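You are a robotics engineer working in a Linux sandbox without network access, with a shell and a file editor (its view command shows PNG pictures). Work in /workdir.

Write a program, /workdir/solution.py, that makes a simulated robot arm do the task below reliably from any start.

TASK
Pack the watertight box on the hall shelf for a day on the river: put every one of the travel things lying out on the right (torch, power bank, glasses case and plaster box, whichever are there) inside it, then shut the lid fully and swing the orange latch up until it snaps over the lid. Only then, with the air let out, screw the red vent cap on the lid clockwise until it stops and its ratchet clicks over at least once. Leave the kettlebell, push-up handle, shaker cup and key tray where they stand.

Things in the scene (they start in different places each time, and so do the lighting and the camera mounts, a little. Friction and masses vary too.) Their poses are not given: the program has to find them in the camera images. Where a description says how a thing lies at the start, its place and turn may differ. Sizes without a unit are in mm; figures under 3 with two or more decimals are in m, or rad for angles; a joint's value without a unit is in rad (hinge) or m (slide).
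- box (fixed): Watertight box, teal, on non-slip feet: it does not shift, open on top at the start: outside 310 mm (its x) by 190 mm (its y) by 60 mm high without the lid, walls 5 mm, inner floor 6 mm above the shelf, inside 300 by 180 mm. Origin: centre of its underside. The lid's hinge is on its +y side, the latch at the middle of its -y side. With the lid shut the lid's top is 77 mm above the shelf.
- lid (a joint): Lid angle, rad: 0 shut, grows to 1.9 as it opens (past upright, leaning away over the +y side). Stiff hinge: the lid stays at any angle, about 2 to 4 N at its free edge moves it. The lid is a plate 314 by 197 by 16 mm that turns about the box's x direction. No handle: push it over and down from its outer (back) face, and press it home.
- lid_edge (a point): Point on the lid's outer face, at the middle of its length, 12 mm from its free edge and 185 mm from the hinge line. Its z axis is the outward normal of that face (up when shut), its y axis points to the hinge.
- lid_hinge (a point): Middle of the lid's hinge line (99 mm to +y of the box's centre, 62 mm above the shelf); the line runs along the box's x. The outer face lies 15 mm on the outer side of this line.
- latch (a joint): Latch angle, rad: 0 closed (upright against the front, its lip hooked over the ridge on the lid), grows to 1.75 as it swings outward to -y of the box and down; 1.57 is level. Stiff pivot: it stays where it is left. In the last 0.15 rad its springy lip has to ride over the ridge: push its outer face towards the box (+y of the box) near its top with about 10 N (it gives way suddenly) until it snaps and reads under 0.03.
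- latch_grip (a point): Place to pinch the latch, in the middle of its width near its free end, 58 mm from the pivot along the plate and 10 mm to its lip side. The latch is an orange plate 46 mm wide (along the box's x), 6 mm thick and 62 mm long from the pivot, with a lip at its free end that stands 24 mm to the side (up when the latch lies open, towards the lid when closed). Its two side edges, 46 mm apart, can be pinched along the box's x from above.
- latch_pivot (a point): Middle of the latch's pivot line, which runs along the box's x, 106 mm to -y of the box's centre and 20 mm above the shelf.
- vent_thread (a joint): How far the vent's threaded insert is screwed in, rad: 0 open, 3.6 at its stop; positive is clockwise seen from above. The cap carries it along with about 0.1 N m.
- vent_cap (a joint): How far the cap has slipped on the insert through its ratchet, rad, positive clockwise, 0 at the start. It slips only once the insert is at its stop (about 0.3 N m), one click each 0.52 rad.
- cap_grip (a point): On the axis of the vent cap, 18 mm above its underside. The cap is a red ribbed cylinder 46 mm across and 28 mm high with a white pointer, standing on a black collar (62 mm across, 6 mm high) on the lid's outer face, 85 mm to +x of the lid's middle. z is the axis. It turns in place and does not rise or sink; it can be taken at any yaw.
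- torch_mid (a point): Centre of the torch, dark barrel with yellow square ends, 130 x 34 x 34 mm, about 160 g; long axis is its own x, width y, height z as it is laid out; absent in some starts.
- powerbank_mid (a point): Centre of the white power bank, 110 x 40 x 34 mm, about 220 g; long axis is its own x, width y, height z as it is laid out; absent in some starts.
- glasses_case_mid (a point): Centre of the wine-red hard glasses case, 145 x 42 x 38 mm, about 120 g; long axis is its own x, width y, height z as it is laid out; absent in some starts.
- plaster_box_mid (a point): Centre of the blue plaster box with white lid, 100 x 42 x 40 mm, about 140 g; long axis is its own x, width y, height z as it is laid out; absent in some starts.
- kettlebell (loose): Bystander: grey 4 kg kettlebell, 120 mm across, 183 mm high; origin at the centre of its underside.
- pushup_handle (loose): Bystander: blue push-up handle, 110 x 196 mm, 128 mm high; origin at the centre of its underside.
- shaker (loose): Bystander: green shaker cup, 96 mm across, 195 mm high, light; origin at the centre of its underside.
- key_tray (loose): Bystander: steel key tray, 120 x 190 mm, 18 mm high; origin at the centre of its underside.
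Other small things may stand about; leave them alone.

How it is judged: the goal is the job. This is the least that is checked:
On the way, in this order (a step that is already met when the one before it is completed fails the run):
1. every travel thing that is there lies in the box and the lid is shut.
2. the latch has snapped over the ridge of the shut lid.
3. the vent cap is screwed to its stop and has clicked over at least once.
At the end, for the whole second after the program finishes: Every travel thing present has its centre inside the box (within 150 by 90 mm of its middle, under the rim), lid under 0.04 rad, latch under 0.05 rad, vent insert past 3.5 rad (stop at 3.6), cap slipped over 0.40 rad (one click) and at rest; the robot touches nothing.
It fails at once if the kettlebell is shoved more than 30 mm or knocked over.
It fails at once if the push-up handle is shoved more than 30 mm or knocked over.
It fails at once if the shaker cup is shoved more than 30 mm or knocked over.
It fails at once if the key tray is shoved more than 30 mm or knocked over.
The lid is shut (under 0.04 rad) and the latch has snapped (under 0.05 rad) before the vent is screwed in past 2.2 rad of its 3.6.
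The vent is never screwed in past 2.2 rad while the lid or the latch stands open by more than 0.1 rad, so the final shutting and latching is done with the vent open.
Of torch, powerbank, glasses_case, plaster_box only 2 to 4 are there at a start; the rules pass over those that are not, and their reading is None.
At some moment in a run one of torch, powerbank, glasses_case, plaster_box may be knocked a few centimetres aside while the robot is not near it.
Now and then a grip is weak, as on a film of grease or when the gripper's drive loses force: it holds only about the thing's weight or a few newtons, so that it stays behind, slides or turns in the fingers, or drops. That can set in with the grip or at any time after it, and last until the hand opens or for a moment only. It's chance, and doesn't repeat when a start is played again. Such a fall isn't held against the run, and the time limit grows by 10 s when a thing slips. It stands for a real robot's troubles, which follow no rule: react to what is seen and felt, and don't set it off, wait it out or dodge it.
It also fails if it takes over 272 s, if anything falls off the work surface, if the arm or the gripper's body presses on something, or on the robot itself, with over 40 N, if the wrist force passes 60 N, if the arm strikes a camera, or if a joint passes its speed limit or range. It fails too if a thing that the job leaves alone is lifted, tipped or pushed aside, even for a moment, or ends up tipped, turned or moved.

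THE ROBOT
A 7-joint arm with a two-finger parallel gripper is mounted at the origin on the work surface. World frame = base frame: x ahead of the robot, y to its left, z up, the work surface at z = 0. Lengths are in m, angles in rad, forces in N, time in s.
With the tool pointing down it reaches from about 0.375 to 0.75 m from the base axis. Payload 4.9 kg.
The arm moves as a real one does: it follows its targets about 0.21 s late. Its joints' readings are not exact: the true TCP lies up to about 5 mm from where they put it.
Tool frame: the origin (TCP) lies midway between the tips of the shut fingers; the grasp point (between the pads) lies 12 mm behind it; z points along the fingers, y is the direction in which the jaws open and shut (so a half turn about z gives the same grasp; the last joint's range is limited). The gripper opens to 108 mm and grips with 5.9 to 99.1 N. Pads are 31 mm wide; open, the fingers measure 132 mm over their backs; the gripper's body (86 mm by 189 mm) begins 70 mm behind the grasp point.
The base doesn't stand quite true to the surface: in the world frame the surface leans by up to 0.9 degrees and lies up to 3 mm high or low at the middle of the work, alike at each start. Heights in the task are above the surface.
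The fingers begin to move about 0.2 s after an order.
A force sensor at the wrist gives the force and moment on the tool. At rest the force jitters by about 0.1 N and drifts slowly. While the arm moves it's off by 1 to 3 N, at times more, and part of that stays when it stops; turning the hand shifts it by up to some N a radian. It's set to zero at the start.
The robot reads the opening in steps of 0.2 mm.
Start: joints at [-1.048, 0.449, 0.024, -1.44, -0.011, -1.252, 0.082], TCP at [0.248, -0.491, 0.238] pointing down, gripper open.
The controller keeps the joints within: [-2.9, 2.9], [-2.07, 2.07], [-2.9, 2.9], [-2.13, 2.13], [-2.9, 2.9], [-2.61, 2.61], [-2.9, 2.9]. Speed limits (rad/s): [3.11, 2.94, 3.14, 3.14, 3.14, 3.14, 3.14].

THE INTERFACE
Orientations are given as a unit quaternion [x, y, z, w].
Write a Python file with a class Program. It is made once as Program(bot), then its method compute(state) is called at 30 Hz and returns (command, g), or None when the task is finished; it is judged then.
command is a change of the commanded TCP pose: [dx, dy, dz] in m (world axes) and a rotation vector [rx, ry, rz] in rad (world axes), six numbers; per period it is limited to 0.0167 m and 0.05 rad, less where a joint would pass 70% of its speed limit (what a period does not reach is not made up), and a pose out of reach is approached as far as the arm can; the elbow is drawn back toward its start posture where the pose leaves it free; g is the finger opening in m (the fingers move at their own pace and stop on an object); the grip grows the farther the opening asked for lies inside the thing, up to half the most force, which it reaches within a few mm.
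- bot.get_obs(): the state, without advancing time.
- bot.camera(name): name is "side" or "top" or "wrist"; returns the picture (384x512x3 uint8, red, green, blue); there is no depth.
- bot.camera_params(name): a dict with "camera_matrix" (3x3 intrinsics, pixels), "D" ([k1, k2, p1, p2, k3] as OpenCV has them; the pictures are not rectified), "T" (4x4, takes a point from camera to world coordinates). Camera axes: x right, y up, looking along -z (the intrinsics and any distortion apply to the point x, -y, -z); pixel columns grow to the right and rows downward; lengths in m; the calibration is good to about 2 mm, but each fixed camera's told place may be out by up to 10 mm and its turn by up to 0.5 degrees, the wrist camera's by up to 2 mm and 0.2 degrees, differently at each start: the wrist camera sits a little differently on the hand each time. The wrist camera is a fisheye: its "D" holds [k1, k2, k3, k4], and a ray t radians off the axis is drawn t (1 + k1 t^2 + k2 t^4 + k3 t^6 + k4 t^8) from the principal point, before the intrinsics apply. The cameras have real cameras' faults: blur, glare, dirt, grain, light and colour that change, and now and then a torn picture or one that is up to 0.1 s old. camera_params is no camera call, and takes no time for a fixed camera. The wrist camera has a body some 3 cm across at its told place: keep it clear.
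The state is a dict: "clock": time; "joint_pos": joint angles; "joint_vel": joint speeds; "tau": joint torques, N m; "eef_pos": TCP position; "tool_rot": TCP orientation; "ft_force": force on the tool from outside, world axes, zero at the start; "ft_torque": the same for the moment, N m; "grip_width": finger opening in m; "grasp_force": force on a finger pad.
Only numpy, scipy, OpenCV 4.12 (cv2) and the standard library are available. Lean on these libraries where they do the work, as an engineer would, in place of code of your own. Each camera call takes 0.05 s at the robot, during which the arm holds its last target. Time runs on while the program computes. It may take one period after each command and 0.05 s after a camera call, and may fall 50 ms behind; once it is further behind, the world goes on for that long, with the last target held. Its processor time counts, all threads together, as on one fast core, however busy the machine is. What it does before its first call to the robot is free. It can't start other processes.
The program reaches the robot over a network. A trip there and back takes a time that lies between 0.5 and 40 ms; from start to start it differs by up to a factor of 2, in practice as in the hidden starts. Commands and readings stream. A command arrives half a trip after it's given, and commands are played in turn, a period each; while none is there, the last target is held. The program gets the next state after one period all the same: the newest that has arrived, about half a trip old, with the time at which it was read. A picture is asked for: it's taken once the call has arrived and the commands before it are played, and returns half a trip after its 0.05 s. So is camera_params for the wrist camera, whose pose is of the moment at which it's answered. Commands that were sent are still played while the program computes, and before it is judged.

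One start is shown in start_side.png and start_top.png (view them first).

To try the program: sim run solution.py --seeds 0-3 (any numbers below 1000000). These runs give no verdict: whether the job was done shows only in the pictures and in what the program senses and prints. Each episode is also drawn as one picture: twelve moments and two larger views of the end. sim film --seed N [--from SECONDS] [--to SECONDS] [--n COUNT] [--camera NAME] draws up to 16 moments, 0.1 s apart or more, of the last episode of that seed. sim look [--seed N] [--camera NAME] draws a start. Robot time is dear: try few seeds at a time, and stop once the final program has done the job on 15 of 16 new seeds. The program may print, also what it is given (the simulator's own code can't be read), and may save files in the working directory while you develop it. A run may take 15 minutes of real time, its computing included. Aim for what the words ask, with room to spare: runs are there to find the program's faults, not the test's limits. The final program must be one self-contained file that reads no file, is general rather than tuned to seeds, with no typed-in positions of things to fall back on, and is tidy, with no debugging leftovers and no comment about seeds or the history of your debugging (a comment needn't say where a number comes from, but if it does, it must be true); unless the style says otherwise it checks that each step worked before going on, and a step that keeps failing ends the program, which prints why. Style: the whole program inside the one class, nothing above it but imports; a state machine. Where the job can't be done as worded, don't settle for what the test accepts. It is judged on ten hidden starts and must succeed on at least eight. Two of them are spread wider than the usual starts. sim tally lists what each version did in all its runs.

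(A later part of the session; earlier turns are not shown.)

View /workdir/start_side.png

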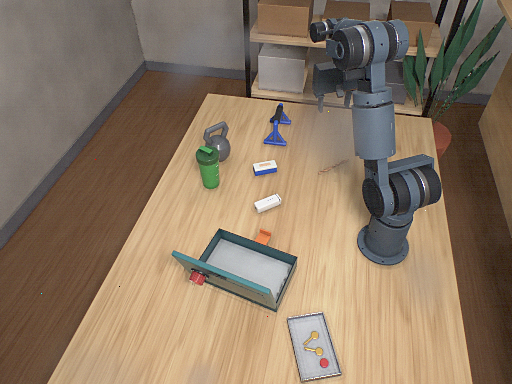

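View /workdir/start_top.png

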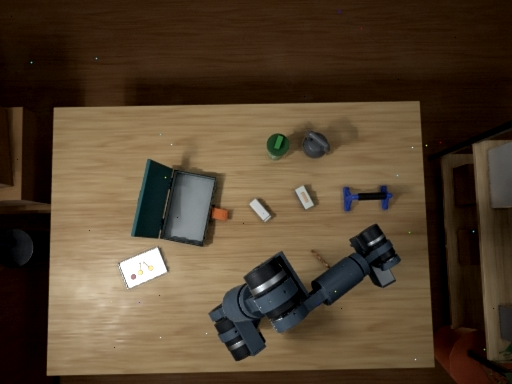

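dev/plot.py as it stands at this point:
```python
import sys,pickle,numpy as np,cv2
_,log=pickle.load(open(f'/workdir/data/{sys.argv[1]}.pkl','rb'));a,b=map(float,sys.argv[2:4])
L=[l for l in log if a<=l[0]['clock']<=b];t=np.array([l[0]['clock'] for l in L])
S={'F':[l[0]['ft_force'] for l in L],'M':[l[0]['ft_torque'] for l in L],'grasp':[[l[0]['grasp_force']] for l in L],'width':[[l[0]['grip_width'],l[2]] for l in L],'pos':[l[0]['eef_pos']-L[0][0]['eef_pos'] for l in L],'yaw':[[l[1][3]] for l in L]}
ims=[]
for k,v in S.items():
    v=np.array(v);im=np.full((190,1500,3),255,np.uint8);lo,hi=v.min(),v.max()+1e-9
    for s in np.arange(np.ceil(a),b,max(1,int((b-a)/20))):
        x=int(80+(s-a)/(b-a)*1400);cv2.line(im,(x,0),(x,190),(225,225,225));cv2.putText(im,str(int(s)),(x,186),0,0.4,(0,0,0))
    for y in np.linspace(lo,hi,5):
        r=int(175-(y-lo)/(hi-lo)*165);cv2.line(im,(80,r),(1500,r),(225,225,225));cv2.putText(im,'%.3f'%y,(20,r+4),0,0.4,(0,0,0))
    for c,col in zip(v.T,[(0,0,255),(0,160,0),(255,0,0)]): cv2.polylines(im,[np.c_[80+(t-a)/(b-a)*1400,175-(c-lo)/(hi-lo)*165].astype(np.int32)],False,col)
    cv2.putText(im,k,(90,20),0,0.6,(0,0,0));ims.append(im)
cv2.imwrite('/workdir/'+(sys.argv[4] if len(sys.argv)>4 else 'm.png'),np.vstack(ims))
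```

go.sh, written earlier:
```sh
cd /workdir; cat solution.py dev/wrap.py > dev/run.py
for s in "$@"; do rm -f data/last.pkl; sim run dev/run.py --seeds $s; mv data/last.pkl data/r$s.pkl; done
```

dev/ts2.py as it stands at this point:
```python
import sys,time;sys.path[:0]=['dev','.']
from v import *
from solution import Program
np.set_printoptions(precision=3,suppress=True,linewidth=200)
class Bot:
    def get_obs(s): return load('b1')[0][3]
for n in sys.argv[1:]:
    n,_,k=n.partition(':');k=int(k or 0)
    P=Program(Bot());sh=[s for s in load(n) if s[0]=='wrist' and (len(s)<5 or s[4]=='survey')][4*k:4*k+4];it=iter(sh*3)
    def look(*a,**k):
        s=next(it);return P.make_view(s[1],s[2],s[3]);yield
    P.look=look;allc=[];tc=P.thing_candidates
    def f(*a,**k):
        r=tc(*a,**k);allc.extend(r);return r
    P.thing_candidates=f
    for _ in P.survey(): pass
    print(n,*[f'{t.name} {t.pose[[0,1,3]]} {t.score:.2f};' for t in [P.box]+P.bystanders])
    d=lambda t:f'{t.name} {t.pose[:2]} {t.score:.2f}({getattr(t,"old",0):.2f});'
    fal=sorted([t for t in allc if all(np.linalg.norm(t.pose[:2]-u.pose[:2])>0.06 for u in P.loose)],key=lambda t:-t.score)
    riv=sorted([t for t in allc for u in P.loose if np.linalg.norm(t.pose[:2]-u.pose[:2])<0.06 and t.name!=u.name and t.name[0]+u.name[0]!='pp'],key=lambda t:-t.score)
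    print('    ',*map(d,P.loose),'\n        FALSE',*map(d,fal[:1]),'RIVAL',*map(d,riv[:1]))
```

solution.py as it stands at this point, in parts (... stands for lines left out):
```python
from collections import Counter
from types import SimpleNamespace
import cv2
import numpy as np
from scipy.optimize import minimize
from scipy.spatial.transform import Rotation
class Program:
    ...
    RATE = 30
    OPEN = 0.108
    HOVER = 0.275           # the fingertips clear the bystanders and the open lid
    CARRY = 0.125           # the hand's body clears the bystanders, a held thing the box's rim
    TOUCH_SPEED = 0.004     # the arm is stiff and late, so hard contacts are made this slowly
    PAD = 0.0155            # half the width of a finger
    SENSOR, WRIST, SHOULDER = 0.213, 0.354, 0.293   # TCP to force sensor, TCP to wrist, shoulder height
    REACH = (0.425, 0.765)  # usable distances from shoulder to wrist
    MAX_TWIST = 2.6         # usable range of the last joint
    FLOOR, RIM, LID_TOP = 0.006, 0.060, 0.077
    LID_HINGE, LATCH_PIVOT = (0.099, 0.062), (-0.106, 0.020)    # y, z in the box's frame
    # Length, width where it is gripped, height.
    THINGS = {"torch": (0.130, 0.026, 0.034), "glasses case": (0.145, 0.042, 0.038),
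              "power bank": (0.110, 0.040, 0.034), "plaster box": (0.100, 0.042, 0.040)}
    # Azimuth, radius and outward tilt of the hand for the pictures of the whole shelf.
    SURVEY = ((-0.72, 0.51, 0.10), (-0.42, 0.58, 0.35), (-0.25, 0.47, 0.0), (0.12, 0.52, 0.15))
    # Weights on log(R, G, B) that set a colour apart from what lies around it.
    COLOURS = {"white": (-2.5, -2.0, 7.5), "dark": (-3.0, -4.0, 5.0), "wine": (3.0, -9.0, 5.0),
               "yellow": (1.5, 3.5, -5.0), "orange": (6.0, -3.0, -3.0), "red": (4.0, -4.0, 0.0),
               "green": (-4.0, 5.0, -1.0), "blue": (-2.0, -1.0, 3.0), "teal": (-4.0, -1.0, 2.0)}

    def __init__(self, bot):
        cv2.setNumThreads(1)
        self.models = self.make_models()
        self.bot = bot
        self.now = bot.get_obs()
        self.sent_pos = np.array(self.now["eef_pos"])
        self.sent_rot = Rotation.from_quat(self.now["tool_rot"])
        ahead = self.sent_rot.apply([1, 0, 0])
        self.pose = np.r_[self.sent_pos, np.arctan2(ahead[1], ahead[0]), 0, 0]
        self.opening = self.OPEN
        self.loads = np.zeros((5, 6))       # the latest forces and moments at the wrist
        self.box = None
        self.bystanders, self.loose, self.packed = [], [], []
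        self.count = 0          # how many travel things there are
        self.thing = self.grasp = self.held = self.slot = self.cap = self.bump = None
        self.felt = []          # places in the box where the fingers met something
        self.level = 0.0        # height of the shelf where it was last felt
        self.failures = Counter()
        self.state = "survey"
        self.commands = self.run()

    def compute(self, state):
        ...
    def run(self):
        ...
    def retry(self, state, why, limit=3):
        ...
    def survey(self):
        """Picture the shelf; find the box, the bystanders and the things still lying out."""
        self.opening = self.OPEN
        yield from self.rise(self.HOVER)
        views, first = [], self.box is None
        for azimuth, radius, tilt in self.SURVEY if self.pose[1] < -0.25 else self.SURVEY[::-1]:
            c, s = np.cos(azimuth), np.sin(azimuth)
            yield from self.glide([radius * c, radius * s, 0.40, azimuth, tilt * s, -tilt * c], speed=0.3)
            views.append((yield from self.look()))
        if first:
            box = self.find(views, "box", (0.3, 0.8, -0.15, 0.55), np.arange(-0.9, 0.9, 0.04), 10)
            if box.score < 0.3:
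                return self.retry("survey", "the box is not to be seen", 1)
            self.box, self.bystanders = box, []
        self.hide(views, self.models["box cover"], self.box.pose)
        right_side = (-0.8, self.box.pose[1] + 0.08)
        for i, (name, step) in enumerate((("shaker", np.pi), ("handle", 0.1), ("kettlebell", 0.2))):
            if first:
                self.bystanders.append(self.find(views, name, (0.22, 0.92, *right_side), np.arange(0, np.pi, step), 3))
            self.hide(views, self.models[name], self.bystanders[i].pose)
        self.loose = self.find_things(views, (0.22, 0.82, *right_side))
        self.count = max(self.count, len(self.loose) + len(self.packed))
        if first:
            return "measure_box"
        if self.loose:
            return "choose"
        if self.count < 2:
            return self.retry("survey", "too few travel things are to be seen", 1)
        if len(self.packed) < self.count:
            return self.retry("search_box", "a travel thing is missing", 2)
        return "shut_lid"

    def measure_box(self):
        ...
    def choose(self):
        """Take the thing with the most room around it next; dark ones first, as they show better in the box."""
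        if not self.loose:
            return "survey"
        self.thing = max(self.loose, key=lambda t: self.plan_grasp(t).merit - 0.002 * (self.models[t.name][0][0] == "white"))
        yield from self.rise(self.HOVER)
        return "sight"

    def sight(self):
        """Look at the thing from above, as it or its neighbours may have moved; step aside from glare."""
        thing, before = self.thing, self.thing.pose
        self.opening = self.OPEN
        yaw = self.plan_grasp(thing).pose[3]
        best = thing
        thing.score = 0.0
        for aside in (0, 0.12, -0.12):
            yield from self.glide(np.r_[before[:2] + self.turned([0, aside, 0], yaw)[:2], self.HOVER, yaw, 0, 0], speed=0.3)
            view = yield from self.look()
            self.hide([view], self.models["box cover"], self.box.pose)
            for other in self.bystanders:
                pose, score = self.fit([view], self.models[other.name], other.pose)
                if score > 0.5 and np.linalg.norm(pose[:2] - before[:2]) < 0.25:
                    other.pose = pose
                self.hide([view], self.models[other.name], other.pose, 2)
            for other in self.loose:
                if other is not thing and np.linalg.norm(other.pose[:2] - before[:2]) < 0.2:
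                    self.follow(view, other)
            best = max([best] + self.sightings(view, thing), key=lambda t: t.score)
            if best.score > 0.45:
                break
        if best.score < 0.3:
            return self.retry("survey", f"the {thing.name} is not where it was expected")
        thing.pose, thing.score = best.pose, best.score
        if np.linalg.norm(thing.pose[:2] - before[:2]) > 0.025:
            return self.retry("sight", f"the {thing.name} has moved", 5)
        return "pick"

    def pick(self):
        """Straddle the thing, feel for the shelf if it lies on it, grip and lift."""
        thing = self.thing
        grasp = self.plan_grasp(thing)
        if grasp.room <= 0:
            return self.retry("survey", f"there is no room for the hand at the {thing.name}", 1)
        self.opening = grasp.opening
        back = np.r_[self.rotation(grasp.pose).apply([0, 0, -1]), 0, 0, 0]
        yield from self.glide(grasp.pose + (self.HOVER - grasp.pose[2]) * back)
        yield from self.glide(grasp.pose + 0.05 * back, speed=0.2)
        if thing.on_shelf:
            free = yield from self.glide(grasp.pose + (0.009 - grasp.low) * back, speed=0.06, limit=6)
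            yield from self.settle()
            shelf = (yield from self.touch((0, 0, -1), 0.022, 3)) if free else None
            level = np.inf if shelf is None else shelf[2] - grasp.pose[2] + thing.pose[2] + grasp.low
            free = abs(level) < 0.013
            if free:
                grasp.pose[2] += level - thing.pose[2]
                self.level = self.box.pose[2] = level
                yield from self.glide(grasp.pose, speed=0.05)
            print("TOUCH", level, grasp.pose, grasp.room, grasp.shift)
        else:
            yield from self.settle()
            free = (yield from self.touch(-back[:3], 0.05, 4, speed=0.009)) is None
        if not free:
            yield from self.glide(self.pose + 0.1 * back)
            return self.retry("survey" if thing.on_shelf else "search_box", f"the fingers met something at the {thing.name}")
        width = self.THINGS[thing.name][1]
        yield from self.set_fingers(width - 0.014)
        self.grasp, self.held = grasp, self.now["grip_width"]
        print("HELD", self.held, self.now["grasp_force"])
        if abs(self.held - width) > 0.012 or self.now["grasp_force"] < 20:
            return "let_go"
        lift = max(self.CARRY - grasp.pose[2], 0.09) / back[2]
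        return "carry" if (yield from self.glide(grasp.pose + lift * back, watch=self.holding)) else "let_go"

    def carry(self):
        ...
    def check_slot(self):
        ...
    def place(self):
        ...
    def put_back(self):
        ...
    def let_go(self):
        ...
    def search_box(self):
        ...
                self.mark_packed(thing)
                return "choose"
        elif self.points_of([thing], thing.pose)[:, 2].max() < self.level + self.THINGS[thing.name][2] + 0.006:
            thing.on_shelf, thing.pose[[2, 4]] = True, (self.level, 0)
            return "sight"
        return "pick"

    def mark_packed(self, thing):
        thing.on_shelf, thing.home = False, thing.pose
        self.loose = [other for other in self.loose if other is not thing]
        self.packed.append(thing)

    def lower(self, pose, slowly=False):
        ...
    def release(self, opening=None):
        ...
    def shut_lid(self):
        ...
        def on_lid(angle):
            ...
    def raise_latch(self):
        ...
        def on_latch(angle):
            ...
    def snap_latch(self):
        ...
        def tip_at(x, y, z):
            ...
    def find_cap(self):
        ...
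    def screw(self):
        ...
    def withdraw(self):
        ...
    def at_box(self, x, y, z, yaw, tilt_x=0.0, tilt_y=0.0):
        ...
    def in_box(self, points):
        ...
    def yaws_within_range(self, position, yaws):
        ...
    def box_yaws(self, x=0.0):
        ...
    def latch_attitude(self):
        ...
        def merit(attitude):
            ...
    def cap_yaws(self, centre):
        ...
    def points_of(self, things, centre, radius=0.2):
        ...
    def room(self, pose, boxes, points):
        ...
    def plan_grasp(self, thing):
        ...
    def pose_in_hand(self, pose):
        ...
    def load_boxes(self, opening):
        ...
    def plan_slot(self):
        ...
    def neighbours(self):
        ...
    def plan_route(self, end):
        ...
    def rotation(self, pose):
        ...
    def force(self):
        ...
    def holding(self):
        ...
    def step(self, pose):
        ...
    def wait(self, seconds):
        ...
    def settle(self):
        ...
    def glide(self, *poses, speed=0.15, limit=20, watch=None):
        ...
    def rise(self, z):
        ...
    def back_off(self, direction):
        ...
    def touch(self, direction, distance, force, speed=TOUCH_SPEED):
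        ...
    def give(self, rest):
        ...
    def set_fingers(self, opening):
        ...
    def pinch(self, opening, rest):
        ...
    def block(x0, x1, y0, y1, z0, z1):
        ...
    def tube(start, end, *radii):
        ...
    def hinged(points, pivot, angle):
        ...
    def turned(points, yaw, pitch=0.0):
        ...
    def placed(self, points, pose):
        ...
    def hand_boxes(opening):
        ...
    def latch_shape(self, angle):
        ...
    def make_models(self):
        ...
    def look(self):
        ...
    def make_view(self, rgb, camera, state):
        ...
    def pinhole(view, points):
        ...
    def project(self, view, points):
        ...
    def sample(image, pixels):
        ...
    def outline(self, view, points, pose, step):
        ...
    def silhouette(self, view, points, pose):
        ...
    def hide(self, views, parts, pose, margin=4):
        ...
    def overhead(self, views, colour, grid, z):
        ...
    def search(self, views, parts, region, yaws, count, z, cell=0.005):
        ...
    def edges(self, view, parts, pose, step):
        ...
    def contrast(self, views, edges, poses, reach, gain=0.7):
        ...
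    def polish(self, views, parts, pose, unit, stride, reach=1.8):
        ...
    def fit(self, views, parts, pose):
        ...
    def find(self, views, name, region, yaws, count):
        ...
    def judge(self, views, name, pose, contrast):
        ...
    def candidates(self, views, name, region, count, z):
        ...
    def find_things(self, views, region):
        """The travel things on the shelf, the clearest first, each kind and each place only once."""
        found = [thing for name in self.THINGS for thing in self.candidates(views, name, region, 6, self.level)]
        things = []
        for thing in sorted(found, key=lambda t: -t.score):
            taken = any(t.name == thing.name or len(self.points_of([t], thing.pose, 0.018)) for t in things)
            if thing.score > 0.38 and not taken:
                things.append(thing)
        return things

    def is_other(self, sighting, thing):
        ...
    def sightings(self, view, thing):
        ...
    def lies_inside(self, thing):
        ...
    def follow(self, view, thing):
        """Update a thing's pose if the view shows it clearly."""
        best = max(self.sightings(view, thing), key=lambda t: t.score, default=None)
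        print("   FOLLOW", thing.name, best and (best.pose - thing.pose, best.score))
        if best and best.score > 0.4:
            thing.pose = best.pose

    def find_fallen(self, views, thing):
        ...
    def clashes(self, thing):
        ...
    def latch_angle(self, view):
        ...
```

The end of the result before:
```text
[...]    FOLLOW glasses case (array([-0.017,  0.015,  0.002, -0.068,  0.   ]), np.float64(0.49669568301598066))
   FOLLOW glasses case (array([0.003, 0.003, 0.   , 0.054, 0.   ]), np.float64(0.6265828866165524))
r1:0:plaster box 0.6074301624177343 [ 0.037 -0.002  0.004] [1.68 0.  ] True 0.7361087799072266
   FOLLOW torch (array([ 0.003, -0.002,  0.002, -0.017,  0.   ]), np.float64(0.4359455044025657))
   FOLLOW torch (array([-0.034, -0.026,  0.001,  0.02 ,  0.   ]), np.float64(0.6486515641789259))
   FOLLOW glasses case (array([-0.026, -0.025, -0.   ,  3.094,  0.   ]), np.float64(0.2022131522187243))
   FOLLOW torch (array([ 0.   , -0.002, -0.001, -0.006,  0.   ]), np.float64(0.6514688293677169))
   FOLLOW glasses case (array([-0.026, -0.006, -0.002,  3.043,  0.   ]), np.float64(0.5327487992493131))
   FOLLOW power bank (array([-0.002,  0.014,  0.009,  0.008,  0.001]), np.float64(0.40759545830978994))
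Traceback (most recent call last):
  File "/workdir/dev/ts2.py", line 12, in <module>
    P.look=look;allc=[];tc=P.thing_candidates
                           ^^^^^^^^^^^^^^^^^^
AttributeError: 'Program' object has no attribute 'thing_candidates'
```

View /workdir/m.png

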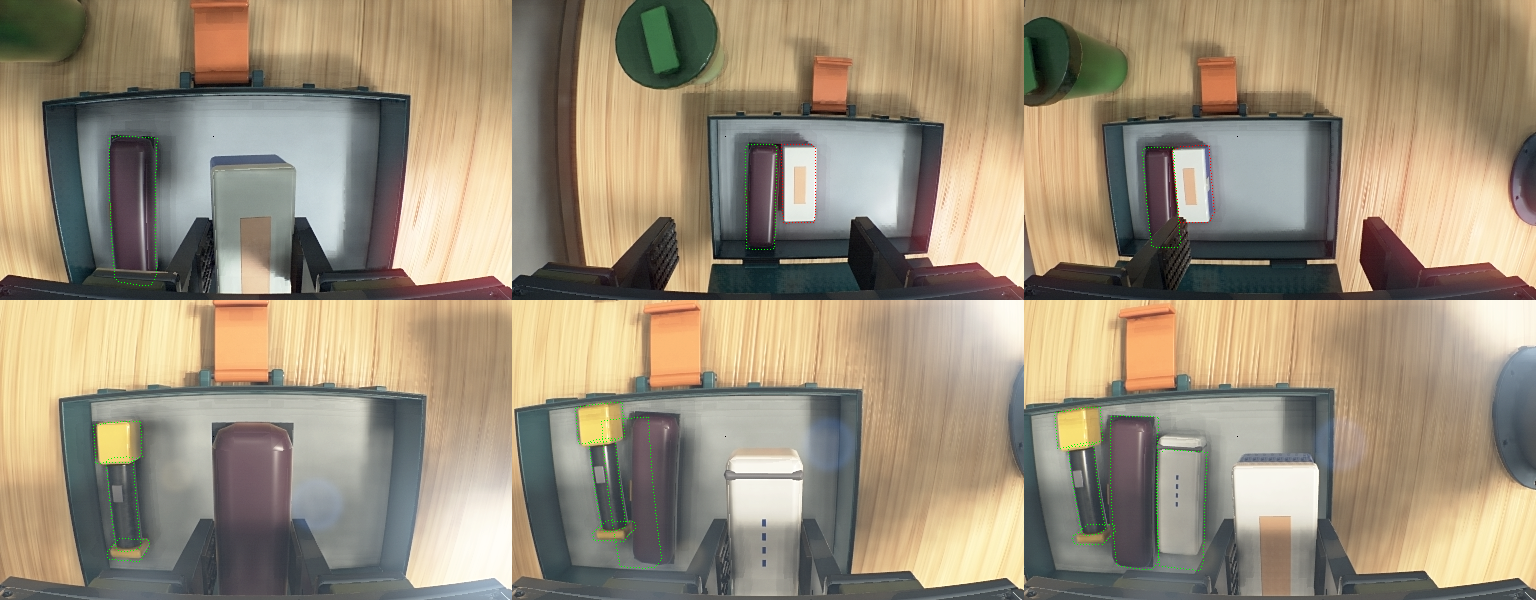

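```bash
cd /workdir; sed -i 's/thing_candidates/candidates/g' dev/ts2.py; python3 dev/ts2.py b0 b24 b35 b18 b22 b1 b8 b15 b20 b23 b26 b29 | grep -v shaker | sed 's/(0.00)//g'; cat > dev/dbg.py <<'E'
import sys;sys.argv=sys.argv[:1]
exec(open('dev/tf.py').read().split('for a in')[0])
s=[s for s in load('r26') if s[4]=='carry'][1];P=setup(s);v=P.make_view(*s[1:4]);v.free[130:,205:305]=0
t=P.packed[1];x,y=t.pose[:2];print(t.pose)
for p in P.search([v],P.models[t.name],(x-.07,x+.07,y-.07,y+.07),np.arange(0,3.14,.15),8,0.01):
    f=P.fit([v],P.models[t.name],p);j=P.judge([v],t.name,*f);print(p,f,j.score,P.lies_inside(j))
E
python3 dev/dbg.py
```

```text
     glasses case [ 0.646 -0.317] 0.81; torch [ 0.366 -0.384] 0.62; 
        FALSE power bank [ 0.701 -0.243] 0.33; RIVAL torch [ 0.656 -0.34 ] 0.10;
     power bank [ 0.393 -0.335] 0.66; plaster box [ 0.461 -0.153] 0.60; torch [ 0.523 -0.323] 0.56; 
        FALSE power bank [ 0.507 -0.767] 0.29; RIVAL glasses case [ 0.382 -0.344] 0.23;
     power bank [ 0.536 -0.16 ] 0.74; plaster box [ 0.578 -0.413] 0.73; 
        FALSE power bank [ 0.606 -0.776] 0.30; RIVAL glasses case [ 0.536 -0.143] 0.34;
     power bank [ 0.534 -0.251] 0.74; plaster box [ 0.616 -0.34 ] 0.72; 
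        FALSE glasses case [ 0.643 -0.622] 0.12; RIVAL torch [ 0.64  -0.301] 0.15;
     plaster box [ 0.543 -0.252] 0.88; power bank [ 0.426 -0.163] 0.74; torch [ 0.391 -0.289] 0.69; 
        FALSE torch [ 0.48  -0.256] 0.24; RIVAL torch [ 0.419 -0.222] 0.30;
     plaster box [ 0.613 -0.212] 0.84; power bank [ 0.488 -0.418] 0.82; glasses case [ 0.421 -0.242] 0.77; 
        FALSE RIVAL torch [ 0.461 -0.238] 0.23;
     glasses case [ 0.655 -0.3  ] 0.82; power bank [ 0.556 -0.382] 0.72; plaster box [ 0.444 -0.206] 0.69; 
        FALSE RIVAL torch [ 0.608 -0.307] 0.25;
     glasses case [ 0.551 -0.318] 0.80; power bank [ 0.547 -0.182] 0.79; 
        FALSE plaster box [ 0.551 -0.792] 0.24; RIVAL torch [ 0.53  -0.301] 0.25;
     glasses case [ 0.63  -0.278] 0.86; power bank [ 0.476 -0.342] 0.84; 
        FALSE RIVAL torch [ 0.511 -0.33 ] 0.24;
     glasses case [ 0.457 -0.226] 0.82; torch [ 0.522 -0.404] 0.66; 
        FALSE power bank [ 0.365 -0.78 ] 0.36; RIVAL torch [ 0.449 -0.245] 0.31;
     power bank [ 0.648 -0.233] 0.76; glasses case [ 0.614 -0.054] 0.70; plaster box [ 0.494 -0.099] 0.69; torch [ 0.518 -0.27 ] 0.68; 
        FALSE RIVAL glasses case [ 0.562 -0.262] 0.32;
     power bank [ 0.527 -0.354] 0.86; plaster box [ 0.358 -0.273] 0.69; 
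        FALSE torch [0.534 0.129] 0.10; RIVAL torch [ 0.342 -0.301] 0.23;
[ 0.497  0.136  0.01  -1.479  0.   ]
[0.467 0.066 0.01  0.75  0.   ] (array([0.467, 0.074, 0.01 , 0.638, 0.   ]), np.float64(0.09513953964683113)) 0.054816847258338186 False
[0.472 0.126 0.01  1.65  0.   ] (array([0.471, 0.13 , 0.01 , 1.591, 0.   ]), np.float64(0.24580975300325947)) 0.19074797445221595 True
[0.462 0.086 0.01  2.4   0.   ] (array([0.47 , 0.079, 0.01 , 2.426, 0.   ]), np.float64(0.07863819370748089)) 0.1086927053322613 False
[0.442 0.066 0.01  0.45  0.   ] (array([0.428, 0.062, 0.01 , 0.337, 0.   ]), np.float64(0.11008426303933204)) 0.09983812799261735 True
[0.477 0.101 0.01  1.65  0.   ] (array([0.471, 0.111, 0.01 , 1.615, 0.   ]), np.float64(0.1709999054278549)) 0.20506557080324242 True
[0.482 0.081 0.01  0.75  0.   ] (array([0.475, 0.069, 0.01 , 0.685, 0.   ]), np.float64(0.08381172707874243)) 0.03764244640984073 False
[0.462 0.166 0.01  0.75  0.   ] (array([0.452, 0.162, 0.01 , 0.663, 0.   ]), np.float64(0.05687683471052263)) 0.07459839985174688 True
[0.447 0.151 0.01  0.75  0.   ] (array([0.456, 0.16 , 0.01 , 0.742, 0.   ]), np.float64(0.05715759532398159)) 0.06386490610653549 True
```

```bash
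cd /workdir; cat > dev/dbg.py <<'E'
import sys;sys.argv=sys.argv[:1]
exec(open('dev/tf.py').read().split('for a in')[0])
C=[]
for n,k,p in (('r26',1,[.471,.13,.01,1.59,0]),('r26',2,[.471,.13,.01,1.59,0]),('r1',0,[.661,.083,.01,1.555,0])):
    s=[s for s in load(n) if s[4]=='carry'][k];P=setup(s);v=P.make_view(*s[1:4]);v.free[130:,205:305]=0;C.append(([v],np.array(p)))
for n,k,p in (('r26',1,[.6135,-.0548,.003,.12,0]),('r1',0,[.424,-.245,0,.449,0])):
    s=[s for s in load(n) if s[4]=='sight'][k];C.append(([P.make_view(*s[1:4])],np.array(p)))
for n,p in (('b0',[.646,-.317,0,2.35,0]),('b23',[.457,-.225,0,1.58,0]),('b15',[.55,-.317,0,1.64,0])):
    C.append(([P.make_view(*s[1:4]) for s in load(n)[2:5]],np.array(p)))
for w in [(3,-9,5),(2,-9,5),(1,-8,5),(3,-10,5),(3,-12,6),(2,-8,3),(4,-12,6),(0,-7,4)]:
    P.COLOURS['wine']=w;F=[P.fit(V,P.models['glasses case'],p) for V,p in C]
    print(w,np.array([P.judge(V,'glasses case',*f).score for (V,p),f in zip(C,F)]),np.array([np.linalg.norm(f[0][:2]-p[:2])*1000 for (V,p),f in zip(C,F)]).round(1))
E
python3 dev/dbg.py
```

```text
(3, -9, 5) [0.2   0.537 0.503 0.463 0.741 0.799 0.807 0.793] [0.2 0.7 3.5 0.4 1.5 0.5 0.7 1.4]
(2, -9, 5) [0.287 0.587 0.609 0.536 0.769 0.832 0.824 0.816] [5.5 0.7 0.9 0.3 1.6 0.6 0.8 1.3]
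(1, -8, 5) [0.276 0.553 0.573 0.539 0.767 0.824 0.818 0.809] [5.7 0.8 0.8 0.4 1.5 0.5 0.6 1.4]
(3, -10, 5) [0.311 0.597 0.625 0.53  0.771 0.839 0.829 0.822] [5.5 0.7 0.9 0.3 1.7 0.7 0.8 1.6]
(3, -12, 6) [0.351 0.634 0.703 0.589 0.785 0.866 0.843 0.847] [5.5 1.1 1.2 0.4 1.6 1.  1.  1.5]
(2, -8, 3) [0.305 0.588 0.674 0.535 0.774 0.842 0.829 0.809] [5.4 0.8 1.1 0.2 1.6 0.9 1.1 1.4]
(4, -12, 6) [0.337 0.614 0.667 0.548 0.777 0.852 0.836 0.837] [5.5 0.8 1.  0.3 1.6 0.9 0.9 1.5]
(0, -7, 4) [0.287 0.524 0.637 0.559 0.776 0.839 0.825 0.813] [5.6 0.9 1.1 0.3 1.7 0.6 0.9 1.3]
```

```bash
cd /workdir; python3 - <<'E'
s=open('solution.py').read()
def rep(a,b,n=1):
    global s
    assert s.count(a)>=1,a
    s=s.replace(a,b)
rep('"wine": (3.0, -9.0, 5.0)','"wine": (3.0, -12.0, 6.0)')
rep('''        best = max(self.sightings(view, thing), key=lambda t: t.score, default=None)
        print("   FOLLOW", thing.name, best and (best.pose - thing.pose, best.score))
        if best and best.score > 0.4:
''','''        def merit(sighting):
            change = sighting.pose - thing.pose
            return sighting.score - np.linalg.norm(change[:2]) - 0.15 * abs(np.sin(change[3]))

        best = max(self.sightings(view, thing), key=merit, default=None)
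        print("   FOLLOW", thing.name, best and (best.pose - thing.pose, best.score))
        if best and merit(best) > 0.3:
''')
rep('''            if thing.score > 0.38 and not taken:
''','''            thing.sure = thing.score > 0.5
            dismissed = not thing.sure and any(np.linalg.norm(place - thing.pose[:2]) < 0.05 for place in self.dismissed)
            if thing.score > 0.33 and np.hypot(*thing.pose[:2]) < 0.82 and not taken and not dismissed:
''')
rep("self.count = max(self.count, len(self.loose) + len(self.packed))","self.count = max(self.count, sum(thing.sure for thing in self.loose) + len(self.packed))")
rep("        self.felt = []          #","        self.dismissed = []     # places of faint sightings that turned out to be nothing\n        self.felt = []          #")
rep('''        if best.score < 0.3:
''','''        if not thing.sure and best.score < 0.42:
            return self.dismiss(thing)
        if best.score < 0.3:
''')
rep('''        if abs(self.held - width) > 0.012 or self.now["grasp_force"] < 20:
            return "let_go"
''','''        if not thing.sure and self.now["grasp_force"] < 1:
            yield from self.release(grasp.opening)
            return self.dismiss(thing)
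        thing.sure = True
        self.count = max(self.count, sum(t.sure for t in self.loose) + len(self.packed))
        if abs(self.held - width) > 0.012 or self.now["grasp_force"] < 20:
            return "let_go"
''')
rep('''    def mark_packed(''','''    def dismiss(self, thing):
        self.dismissed.append(thing.pose[:2])
        self.loose = [other for other in self.loose if other is not thing]
        return self.retry("choose", "a faint sighting was no travel thing", 5)

    def mark_packed(''')
rep('''- 0.002 * (self.models[t.name][0][0] == "white"))''','''- 0.002 * (self.models[t.name][0][0] == "white") + t.sure)''')
open('solution.py','w').write(s)
E
bash dev/go.sh 1 13 24 | cut -c1-420
```

```text
seed 1: ran (157.4 s, 6.07 s of it while the program computed)
  peaks (forces smoothed over 0.04 s; joint_speed as a share of its limit): {'wrist_N': 35.23, 'joint_speed': 0.64}
  printed:
    0.0 survey 
    7.2 measure_box [('box', [0.575, 0.056, 0.0, 0.0813, 0.0], 0.68), ('shaker', [0.7628, -0.1022, 0.0, -0.0526, 0.0], 0.46), ('handle', [0.4957, -0.577, 0.0, 0.0864, 0.0], 0.81), ('kettlebell', [0.7031, -0.3277, 0.0, 2.4113, 0.0], 0.64), ('glasses case', [0.4223, -0.2415, 0.0, 0.4418, 0.0], 0.86), ('plaster box', [0.6134, -0.2126, 0.0, 2.6696, 0.0], 0.84), ('power bank', [0.488, -0.4184, 0.0, -0.0783, 0.0], 0.83)]
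    12.3 sight [('box', [0.5778, 0.0568, 0.0, 0.0833, 0.0], 0.68)]
       FOLLOW plaster box (array([ 0.0057, -0.0031,  0.    , -0.0645,  0.    ]), np.float64(0.22625802206821388))
       FOLLOW power bank (array([ 0.0062, -0.0028,  0.    ,  3.1431,  0.    ]), np.float64(0.7256747521858778))
    15.1 pick [('glasses case', [0.4255, -0.2444, 0.0, 0.4473, 0.0], 0.79)]
    TOUCH 0.0016144133514411855 [ 0.4255 -0.2444  0.0106 -2.6943  0.      0.    ] 0.08671123 -0.0
    HELD 0.041817 49.41482663154602
    22.0 carry 
    24.1 place 
    LIGHT 0.041976 20.501992106437683
    PLACE 0.004004352243907633 [ 0.098 -0.     0.015]
    28.2 choose 
    29.2 sight 
    31.5 pick [('plaster box', [0.6108, -0.2112, 0.0016, 2.6795, 0.0], 0.73)]
    TOUCH 0.0033669597432948485 [ 0.6102 -0.2125  0.0154 -0.4621 -0.1611  0.0802] 0.020287268 -0.0
    HELD 0.045314999999999994 45.96638470861535
    38.7 carry 
    41.0 place 
    LIGHT 0.041976 18.025875985622406
    PLACE None [-0.094  -0.      0.0179]
    Trying again: the plaster box did not go down as expected.
    45.9 search_box 
       FOLLOW glasses case (array([-0.017 ,  0.0142,  0.0018, -0.079 ,  0.    ]), np.float64(0.7438385504820804))
       FOLLOW glasses case (array([0.0023, 0.0018, 0.    , 0.0114, 0.    ]), np.float64(0.6716216326439568))
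    FALLEN namespace(name='plaster box', pose=array([0.4853, 0.0547, 0.0074, 1.6627, 0.    ]), score=np.float64(0.6861652121619117), on_shelf=True) [-0.0924  0.0055  0.004 ]
    49.7 sight 
    53.5 pick [('power bank', [0.4862, -0.4181, 0.0034, -0.0662, 0.0], 0.73)]
    TOUCH 0.0005831100470437209 [ 0.4454 -0.4144  0.0201 -0.0662 -0.3592  0.0238] 0.0174012 -0.041
    HELD 0.043565999999999994 46.79937907432759
    62.3 carry 
    65.6 check_slot 
       FOLLOW glasses case (array([-0.0024, -0.0042, -0.0028,  0.0335,  0.    ]), np.float64(0.7390069661772196))
       FOLLOW plaster box (array([-0.0027, -0.0098, -0.0008, -0.0069,  0.    ]), np.float64(0.5636869641028486))
    69.4 place 
    LIGHT 0.043884 24.66046953719342
    PLACE -0.0016804901872078462 [-0.006  -0.041   0.0257]
    75.5 survey 
    84.4 sight [('box', [0.5778, 0.0568, 0.0006, 0.0833, 0.0], 0.68), ('shaker', [0.7628, -0.1022, 0.0, -0.0526, 0.0], 0.46), ('handle', [0.4923, -0.5761, 0.0, 0.0842, 0.0], 0.81), ('kettlebell', [0.7004, -0.3273, 0.0, 2.4117, 0.0], 0.64), ('power bank', [0.3416, 0.0161, 0.0006, 1.5726, 0.0], 0.0)]
    Trying again: a faint sighting was no travel thing.
    91.2 survey [('power bank', [0.3416, 0.0161, 0.0006, 1.5726, 0.0], 0.0)]
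    99.3 shut_lid [('box', [0.5778, 0.0568, 0.0006, 0.0833, 0.0], 0.68), ('shaker', [0.7628, -0.1022, 0.0, -0.0526, 0.0], 0.46), ('handle', [0.4923, -0.5761, 0.0, 0.0842, 0.0], 0.81), ('kettlebell', [0.7004, -0.3273, 0.0, 2.4117, 0.0], 0.64)]
    LID [0.5222 0.0025 0.0801] [0.5123 0.1214 0.0807]
    115.4 raise_latch 
    LATCH 0.045792 15.850192965008318 [-6.4985 -2.5126  0.5871] [-0.0044 -0.0004  0.0001  0.      0.      0.    ]
    124.8 snap_latch 
    SNAP [ 0.5325 -0.0617  0.0693] [ 0.5882 -0.0677  0.0734] 0.010554474136357787 -0.12492631070874423
    135.0 find_cap 
    CAP [-0.0035 -0.0022  0.    ] 0.6980063645434003
    141.8 screw 
    JUMPS 2.850000000000004 [inf, np.float64(-0.19500000000000178), np.float64(-0.7083333333333348), np.float64(-1.2450000000000023)] 0.1353567243041991
    154.3 withdraw 
    The box is packed, shut and latched, and the vent is screwed in.
    156.0 end 
seed 1 drawn, picture: /workdir/pics/film_28_1.png
1 run
seed 13: ran (140.58 s, 3.92 s of it while the program computed)
  peaks (forces smoothed over 0.04 s; joint_speed as a share of its limit): {'wrist_N': 25.01, 'joint_speed': 0.68}
  printed:
    0.0 survey 
    7.2 measure_box [('box', [0.5139, 0.1827, 0.0, -0.0984, 0.0], 0.68), ('shaker', [0.8098, -0.0828, 0.0, 0.2843, 0.0], 0.46), ('handle', [0.4451, -0.5559, 0.0, 2.8592, 0.0], 0.8), ('kettlebell', [0.7428, -0.2653, 0.0, 0.7271, 0.0], 0.62), ('power bank', [0.4689, -0.3847, 0.0, 2.9364, 0.0], 0.85), ('plaster box', [0.3648, -0.3256, 0.0, -0.0674, 0.0], 0.81), ('torch', [0.6854, -0.1241, 0.0, 2.3556, 0.0], 0.74)]
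    12.6 sight [('box', [0.5132, 0.1867, 0.0, -0.1072, 0.0], 0.68)]
       FOLLOW power bank (array([-0.0012, -0.0004,  0.    ,  0.0045,  0.    ]), np.float64(0.7449610607029549))
    15.9 pick [('plaster box', [0.3651, -0.3261, 0.0, -0.0666, 0.0], 0.75)]
    TOUCH 0.00041798881212386403 [ 0.3651 -0.3261  0.0094 -0.0666  0.     -0.    ] 0.036720105 0.0
    HELD 0.041817 49.51702415943146
    22.7 carry 
    25.8 place 
    LIGHT 0.041976 18.423487544059753
    PLACE 0.005024795190505922 [ 0.098 -0.     0.015]
    29.8 choose 
    30.7 sight 
    32.8 pick [('torch', [0.6806, -0.1204, 0.0004, 2.3416, 0.0], 0.65)]
    TOUCH 0.005000958296577667 [ 0.6628 -0.1021  0.014  -0.8    -0.      0.    ] 0.017035833 -0.025500000000000002
    HELD 0.033707999999999995 49.43746089935303
    38.8 carry 
    42.6 place 
    LIGHT 0.033866999999999994 20.95519244670868
    PLACE -0.002833550544304099 [-0.102  -0.0255  0.015 ]
    47.5 choose 
    48.3 sight 
    51.4 pick [('power bank', [0.4676, -0.3846, 0.005, 2.9415, 0.0], 0.74)]
    TOUCH 0.001019663008873203 [ 0.4274 -0.3765  0.01   -0.2001 -0.      0.    ] 0.021059968 -0.041
    HELD 0.040068 49.17500674724579
    60.2 carry 
    63.3 check_slot 
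       FOLLOW plaster box (array([ 0.0067, -0.0005,  0.0006,  0.0015,  0.    ]), np.float64(0.6747162618565135))
       FOLLOW torch (array([ 0.0065,  0.0207, -0.004 ,  0.017 ,  0.    ]), np.float64(0.6615031013192142))
    67.1 place 
    LIGHT 0.040386 25.510819852352142
    PLACE 0.004962826482213349 [ 0.002 -0.041  0.015]
    72.8 survey 
    81.5 shut_lid [('box', [0.5132, 0.1867, 0.001, -0.1072, 0.0], 0.68), ('shaker', [0.8098, -0.0828, 0.0, 0.2843, 0.0], 0.46), ('handle', [0.4437, -0.5554, 0.0, 2.8552, 0.0], 0.8), ('kettlebell', [0.7399, -0.2629, 0.0, 0.6343, 0.0], 0.62)]
    LID [0.4484 0.1441 0.0798] [0.4611 0.2628 0.0808]
    98.2 raise_latch 
    LATCH 0.045951 19.866372272372246 [-1.7455  0.6865  0.5095] [-0.0001  0.      0.      0.      0.      0.    ]
    107.6 snap_latch 
    SNAP [0.4463 0.0786 0.069 ] [0.5001 0.0623 0.0733] 0.010496031993359212 -0.12512769125306142
    117.4 find_cap 
    CAP [0.     0.0019 0.    ] 0.6993766052512481
    124.8 screw 
    JUMPS 3.0500000000000034 [inf, np.float64(-0.1583333333333367), np.float64(-0.6716666666666697), np.float64(-1.208333333333337)] 0.1405029656944614
    137.5 withdraw 
    The box is packed, shut and latched, and the vent is screwed in.
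    139.2 end 
seed 13 drawn, picture: /workdir/pics/film_29_13.png
1 run
seed 24: ran (138.72 s, 3.61 s of it while the program computed)
  peaks (forces smoothed over 0.04 s; joint_speed as a share of its limit): {'wrist_N': 25.21, 'joint_speed': 0.57}
  printed:
    0.0 survey 
    7.3 measure_box [('box', [0.5328, 0.1073, 0.0, -0.1712, 0.0], 0.46), ('shaker', [0.8092, -0.1151, 0.0, 0.1232, 0.0], 0.25), ('handle', [0.5023, -0.5797, 0.0, -0.1748, 0.0], 0.7), ('kettlebell', [0.7181, -0.3683, 0.0, 0.5641, 0.0], 0.38), ('power bank', [0.3935, -0.3358, 0.0, 0.3857, 0.0], 0.69), ('plaster box', [0.4612, -0.1532, 0.0, 1.1321, 0.0], 0.61), ('torch', [0.5234, -0.3236, 0.0, 3.0777, 0.0], 0.58)]
    12.6 sight [('box', [0.5343, 0.1064, 0.0, -0.1728, 0.0], 0.46)]
       FOLLOW power bank (array([-0.0024,  0.    ,  0.    ,  0.0054,  0.    ]), np.float64(0.5241571958750648))
       FOLLOW plaster box (array([-0.003 , -0.0001,  0.    , -0.0028,  0.    ]), np.float64(0.33444115371950744))
    15.8 pick [('torch', [0.5218, -0.3232, 0.0, 3.0944, 0.0], 0.49)]
    TOUCH 0.002301568821236581 [ 0.5218 -0.3232  0.0113 -0.0472 -0.      0.    ] 0.036002874 -0.0
    HELD 0.025758 49.44436311721802
    22.3 carry 
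    25.4 place 
    LIGHT 0.025917 21.141285002231598
    PLACE 0.0032663942373083663 [ 0.106 -0.     0.015]
    29.7 choose 
    30.5 sight 
       FOLLOW power bank (array([ 0.0173, -0.0613,  0.0023,  0.0186,  0.    ]), np.float64(0.37645661680964854))
    32.5 pick [('plaster box', [0.4608, -0.1567, 0.0023, 1.1154, 0.0], 0.6)]
    TOUCH 0.002477663897312925 [ 0.4608 -0.1567  0.0115 -2.0262  0.      0.    ] 0.062316 -0.0
    HELD 0.041976 49.28004741668701
    39.4 carry 
    41.1 place 
    LIGHT 0.042135 18.304420709609985
    PLACE -0.00042753589450406776 [-0.098 -0.     0.015]
    45.8 choose 
    46.6 sight 
    49.3 pick [('power bank', [0.4037, -0.399, 0.0025, 0.3778, 0.0], 0.61)]
    TOUCH 0.0009774243080976942 [ 0.4037 -0.399   0.01   -2.7638  0.      0.    ] 0.021790572 -0.0
    HELD 0.039909 49.40506875514984
    57.3 carry 
    60.1 check_slot 
       FOLLOW torch (array([ 0.006 ,  0.002 , -0.0013, -0.0129,  0.    ]), np.float64(0.518767757968482))
       FOLLOW plaster box (array([ 0.0018, -0.0018, -0.0015, -0.0298,  0.    ]), np.float64(0.5411228201037863))
    64.1 place 
    LIGHT 0.040068 17.540068924427032
    PLACE 0.0022972249353760237 [0.014 0.    0.015]
    70.1 survey 
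    79.4 shut_lid [('box', [0.5343, 0.1064, 0.001, -0.1728, 0.0], 0.46), ('shaker', [0.8092, -0.1151, 0.0, 0.1232, 0.0], 0.25), ('handle', [0.5003, -0.5831, 0.0, -0.1813, 0.0], 0.7), ('kettlebell', [0.7181, -0.3683, 0.0, 0.5641, 0.0], 0.38)]
    LID [0.4668 0.0679 0.0797] [0.4872 0.1857 0.0807]
    95.9 raise_latch 
    LATCH 0.045951 20.00196523949853 [-5.9742  3.201  -0.5626] [-0.0033  0.0006  0.      0.      0.      0.    ]
    105.3 snap_latch 
    SNAP [0.4609 0.0055 0.0689] [ 0.5134 -0.0145  0.073 ] 0.01067436363658618 -0.12270073422402095
    116.0 find_cap 
    CAP [-0.0058  0.0024  0.    ] 0.662823881505004
    123.2 screw 
    JUMPS 2.900000000000004 [inf, np.float64(-0.12166666666666885), np.float64(-0.6583333333333352), np.float64(-1.171666666666669)] 0.09245027923847356
    135.6 withdraw 
    The box is packed, shut and latched, and the vent is screwed in.
    137.3 end 
seed 24 drawn, picture: /workdir/pics/film_30_24.png
1 run
```

View /workdir/pics/film_28_1.png

```bash
cd /workdir; sim tally; python3 dev/plot.py r13 84 139
```

View /workdir/m.png

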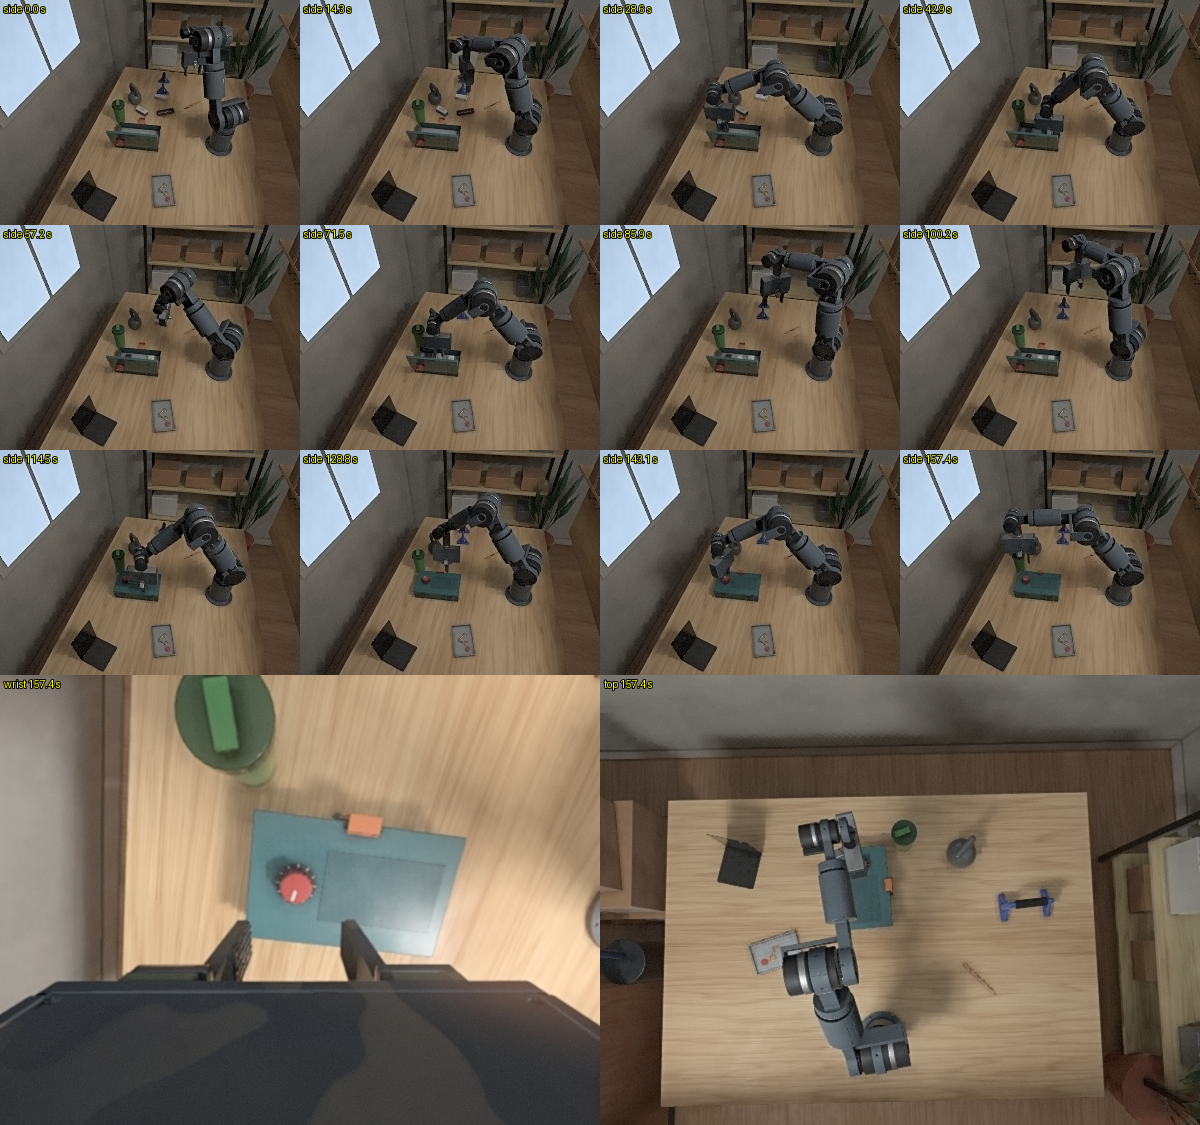

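```text
version 1, dev/p0.py: 1 runs, on seeds 0; peak wrist force 0 N, highest fall 0 mm, largest shift of a thing to be left alone 0 mm
version 2, dev/p1.py: 6 runs, on seeds 0-5; peak wrist force 2 N, highest fall 0 mm, largest shift of a thing to be left alone 0 mm
version 3, dev/p2.py: 14 runs, on seeds 0-1,4,8,13,15,18,20,22-24,26,29,35; peak wrist force 2 N, highest fall 0 mm, largest shift of a thing to be left alone 0 mm
version 4, dev/p3.py: 1 runs, on seeds 2; peak wrist force 46 N, highest fall 0 mm, largest shift of a thing to be left alone 0 mm
version 5, dev/run.py: 1 runs, on seeds 4; peak wrist force 24 N, highest fall 0 mm, largest shift of a thing to be left alone 0 mm
version 6, dev/run.py: 2 runs, on seeds 1,26; peak wrist force 67 N, highest fall 0 mm, largest shift of a thing to be left alone 0 mm
version 7, dev/run.py: 2 runs, on seeds 1,26; peak wrist force 43 N, highest fall 16 mm, largest shift of a thing to be left alone 0 mm
version 8, dev/run.py: 3 runs, on seeds 1,13,24; peak wrist force 35 N, highest fall 1 mm, largest shift of a thing to be left alone 0 mm
The program as it stands hasn't run.
```

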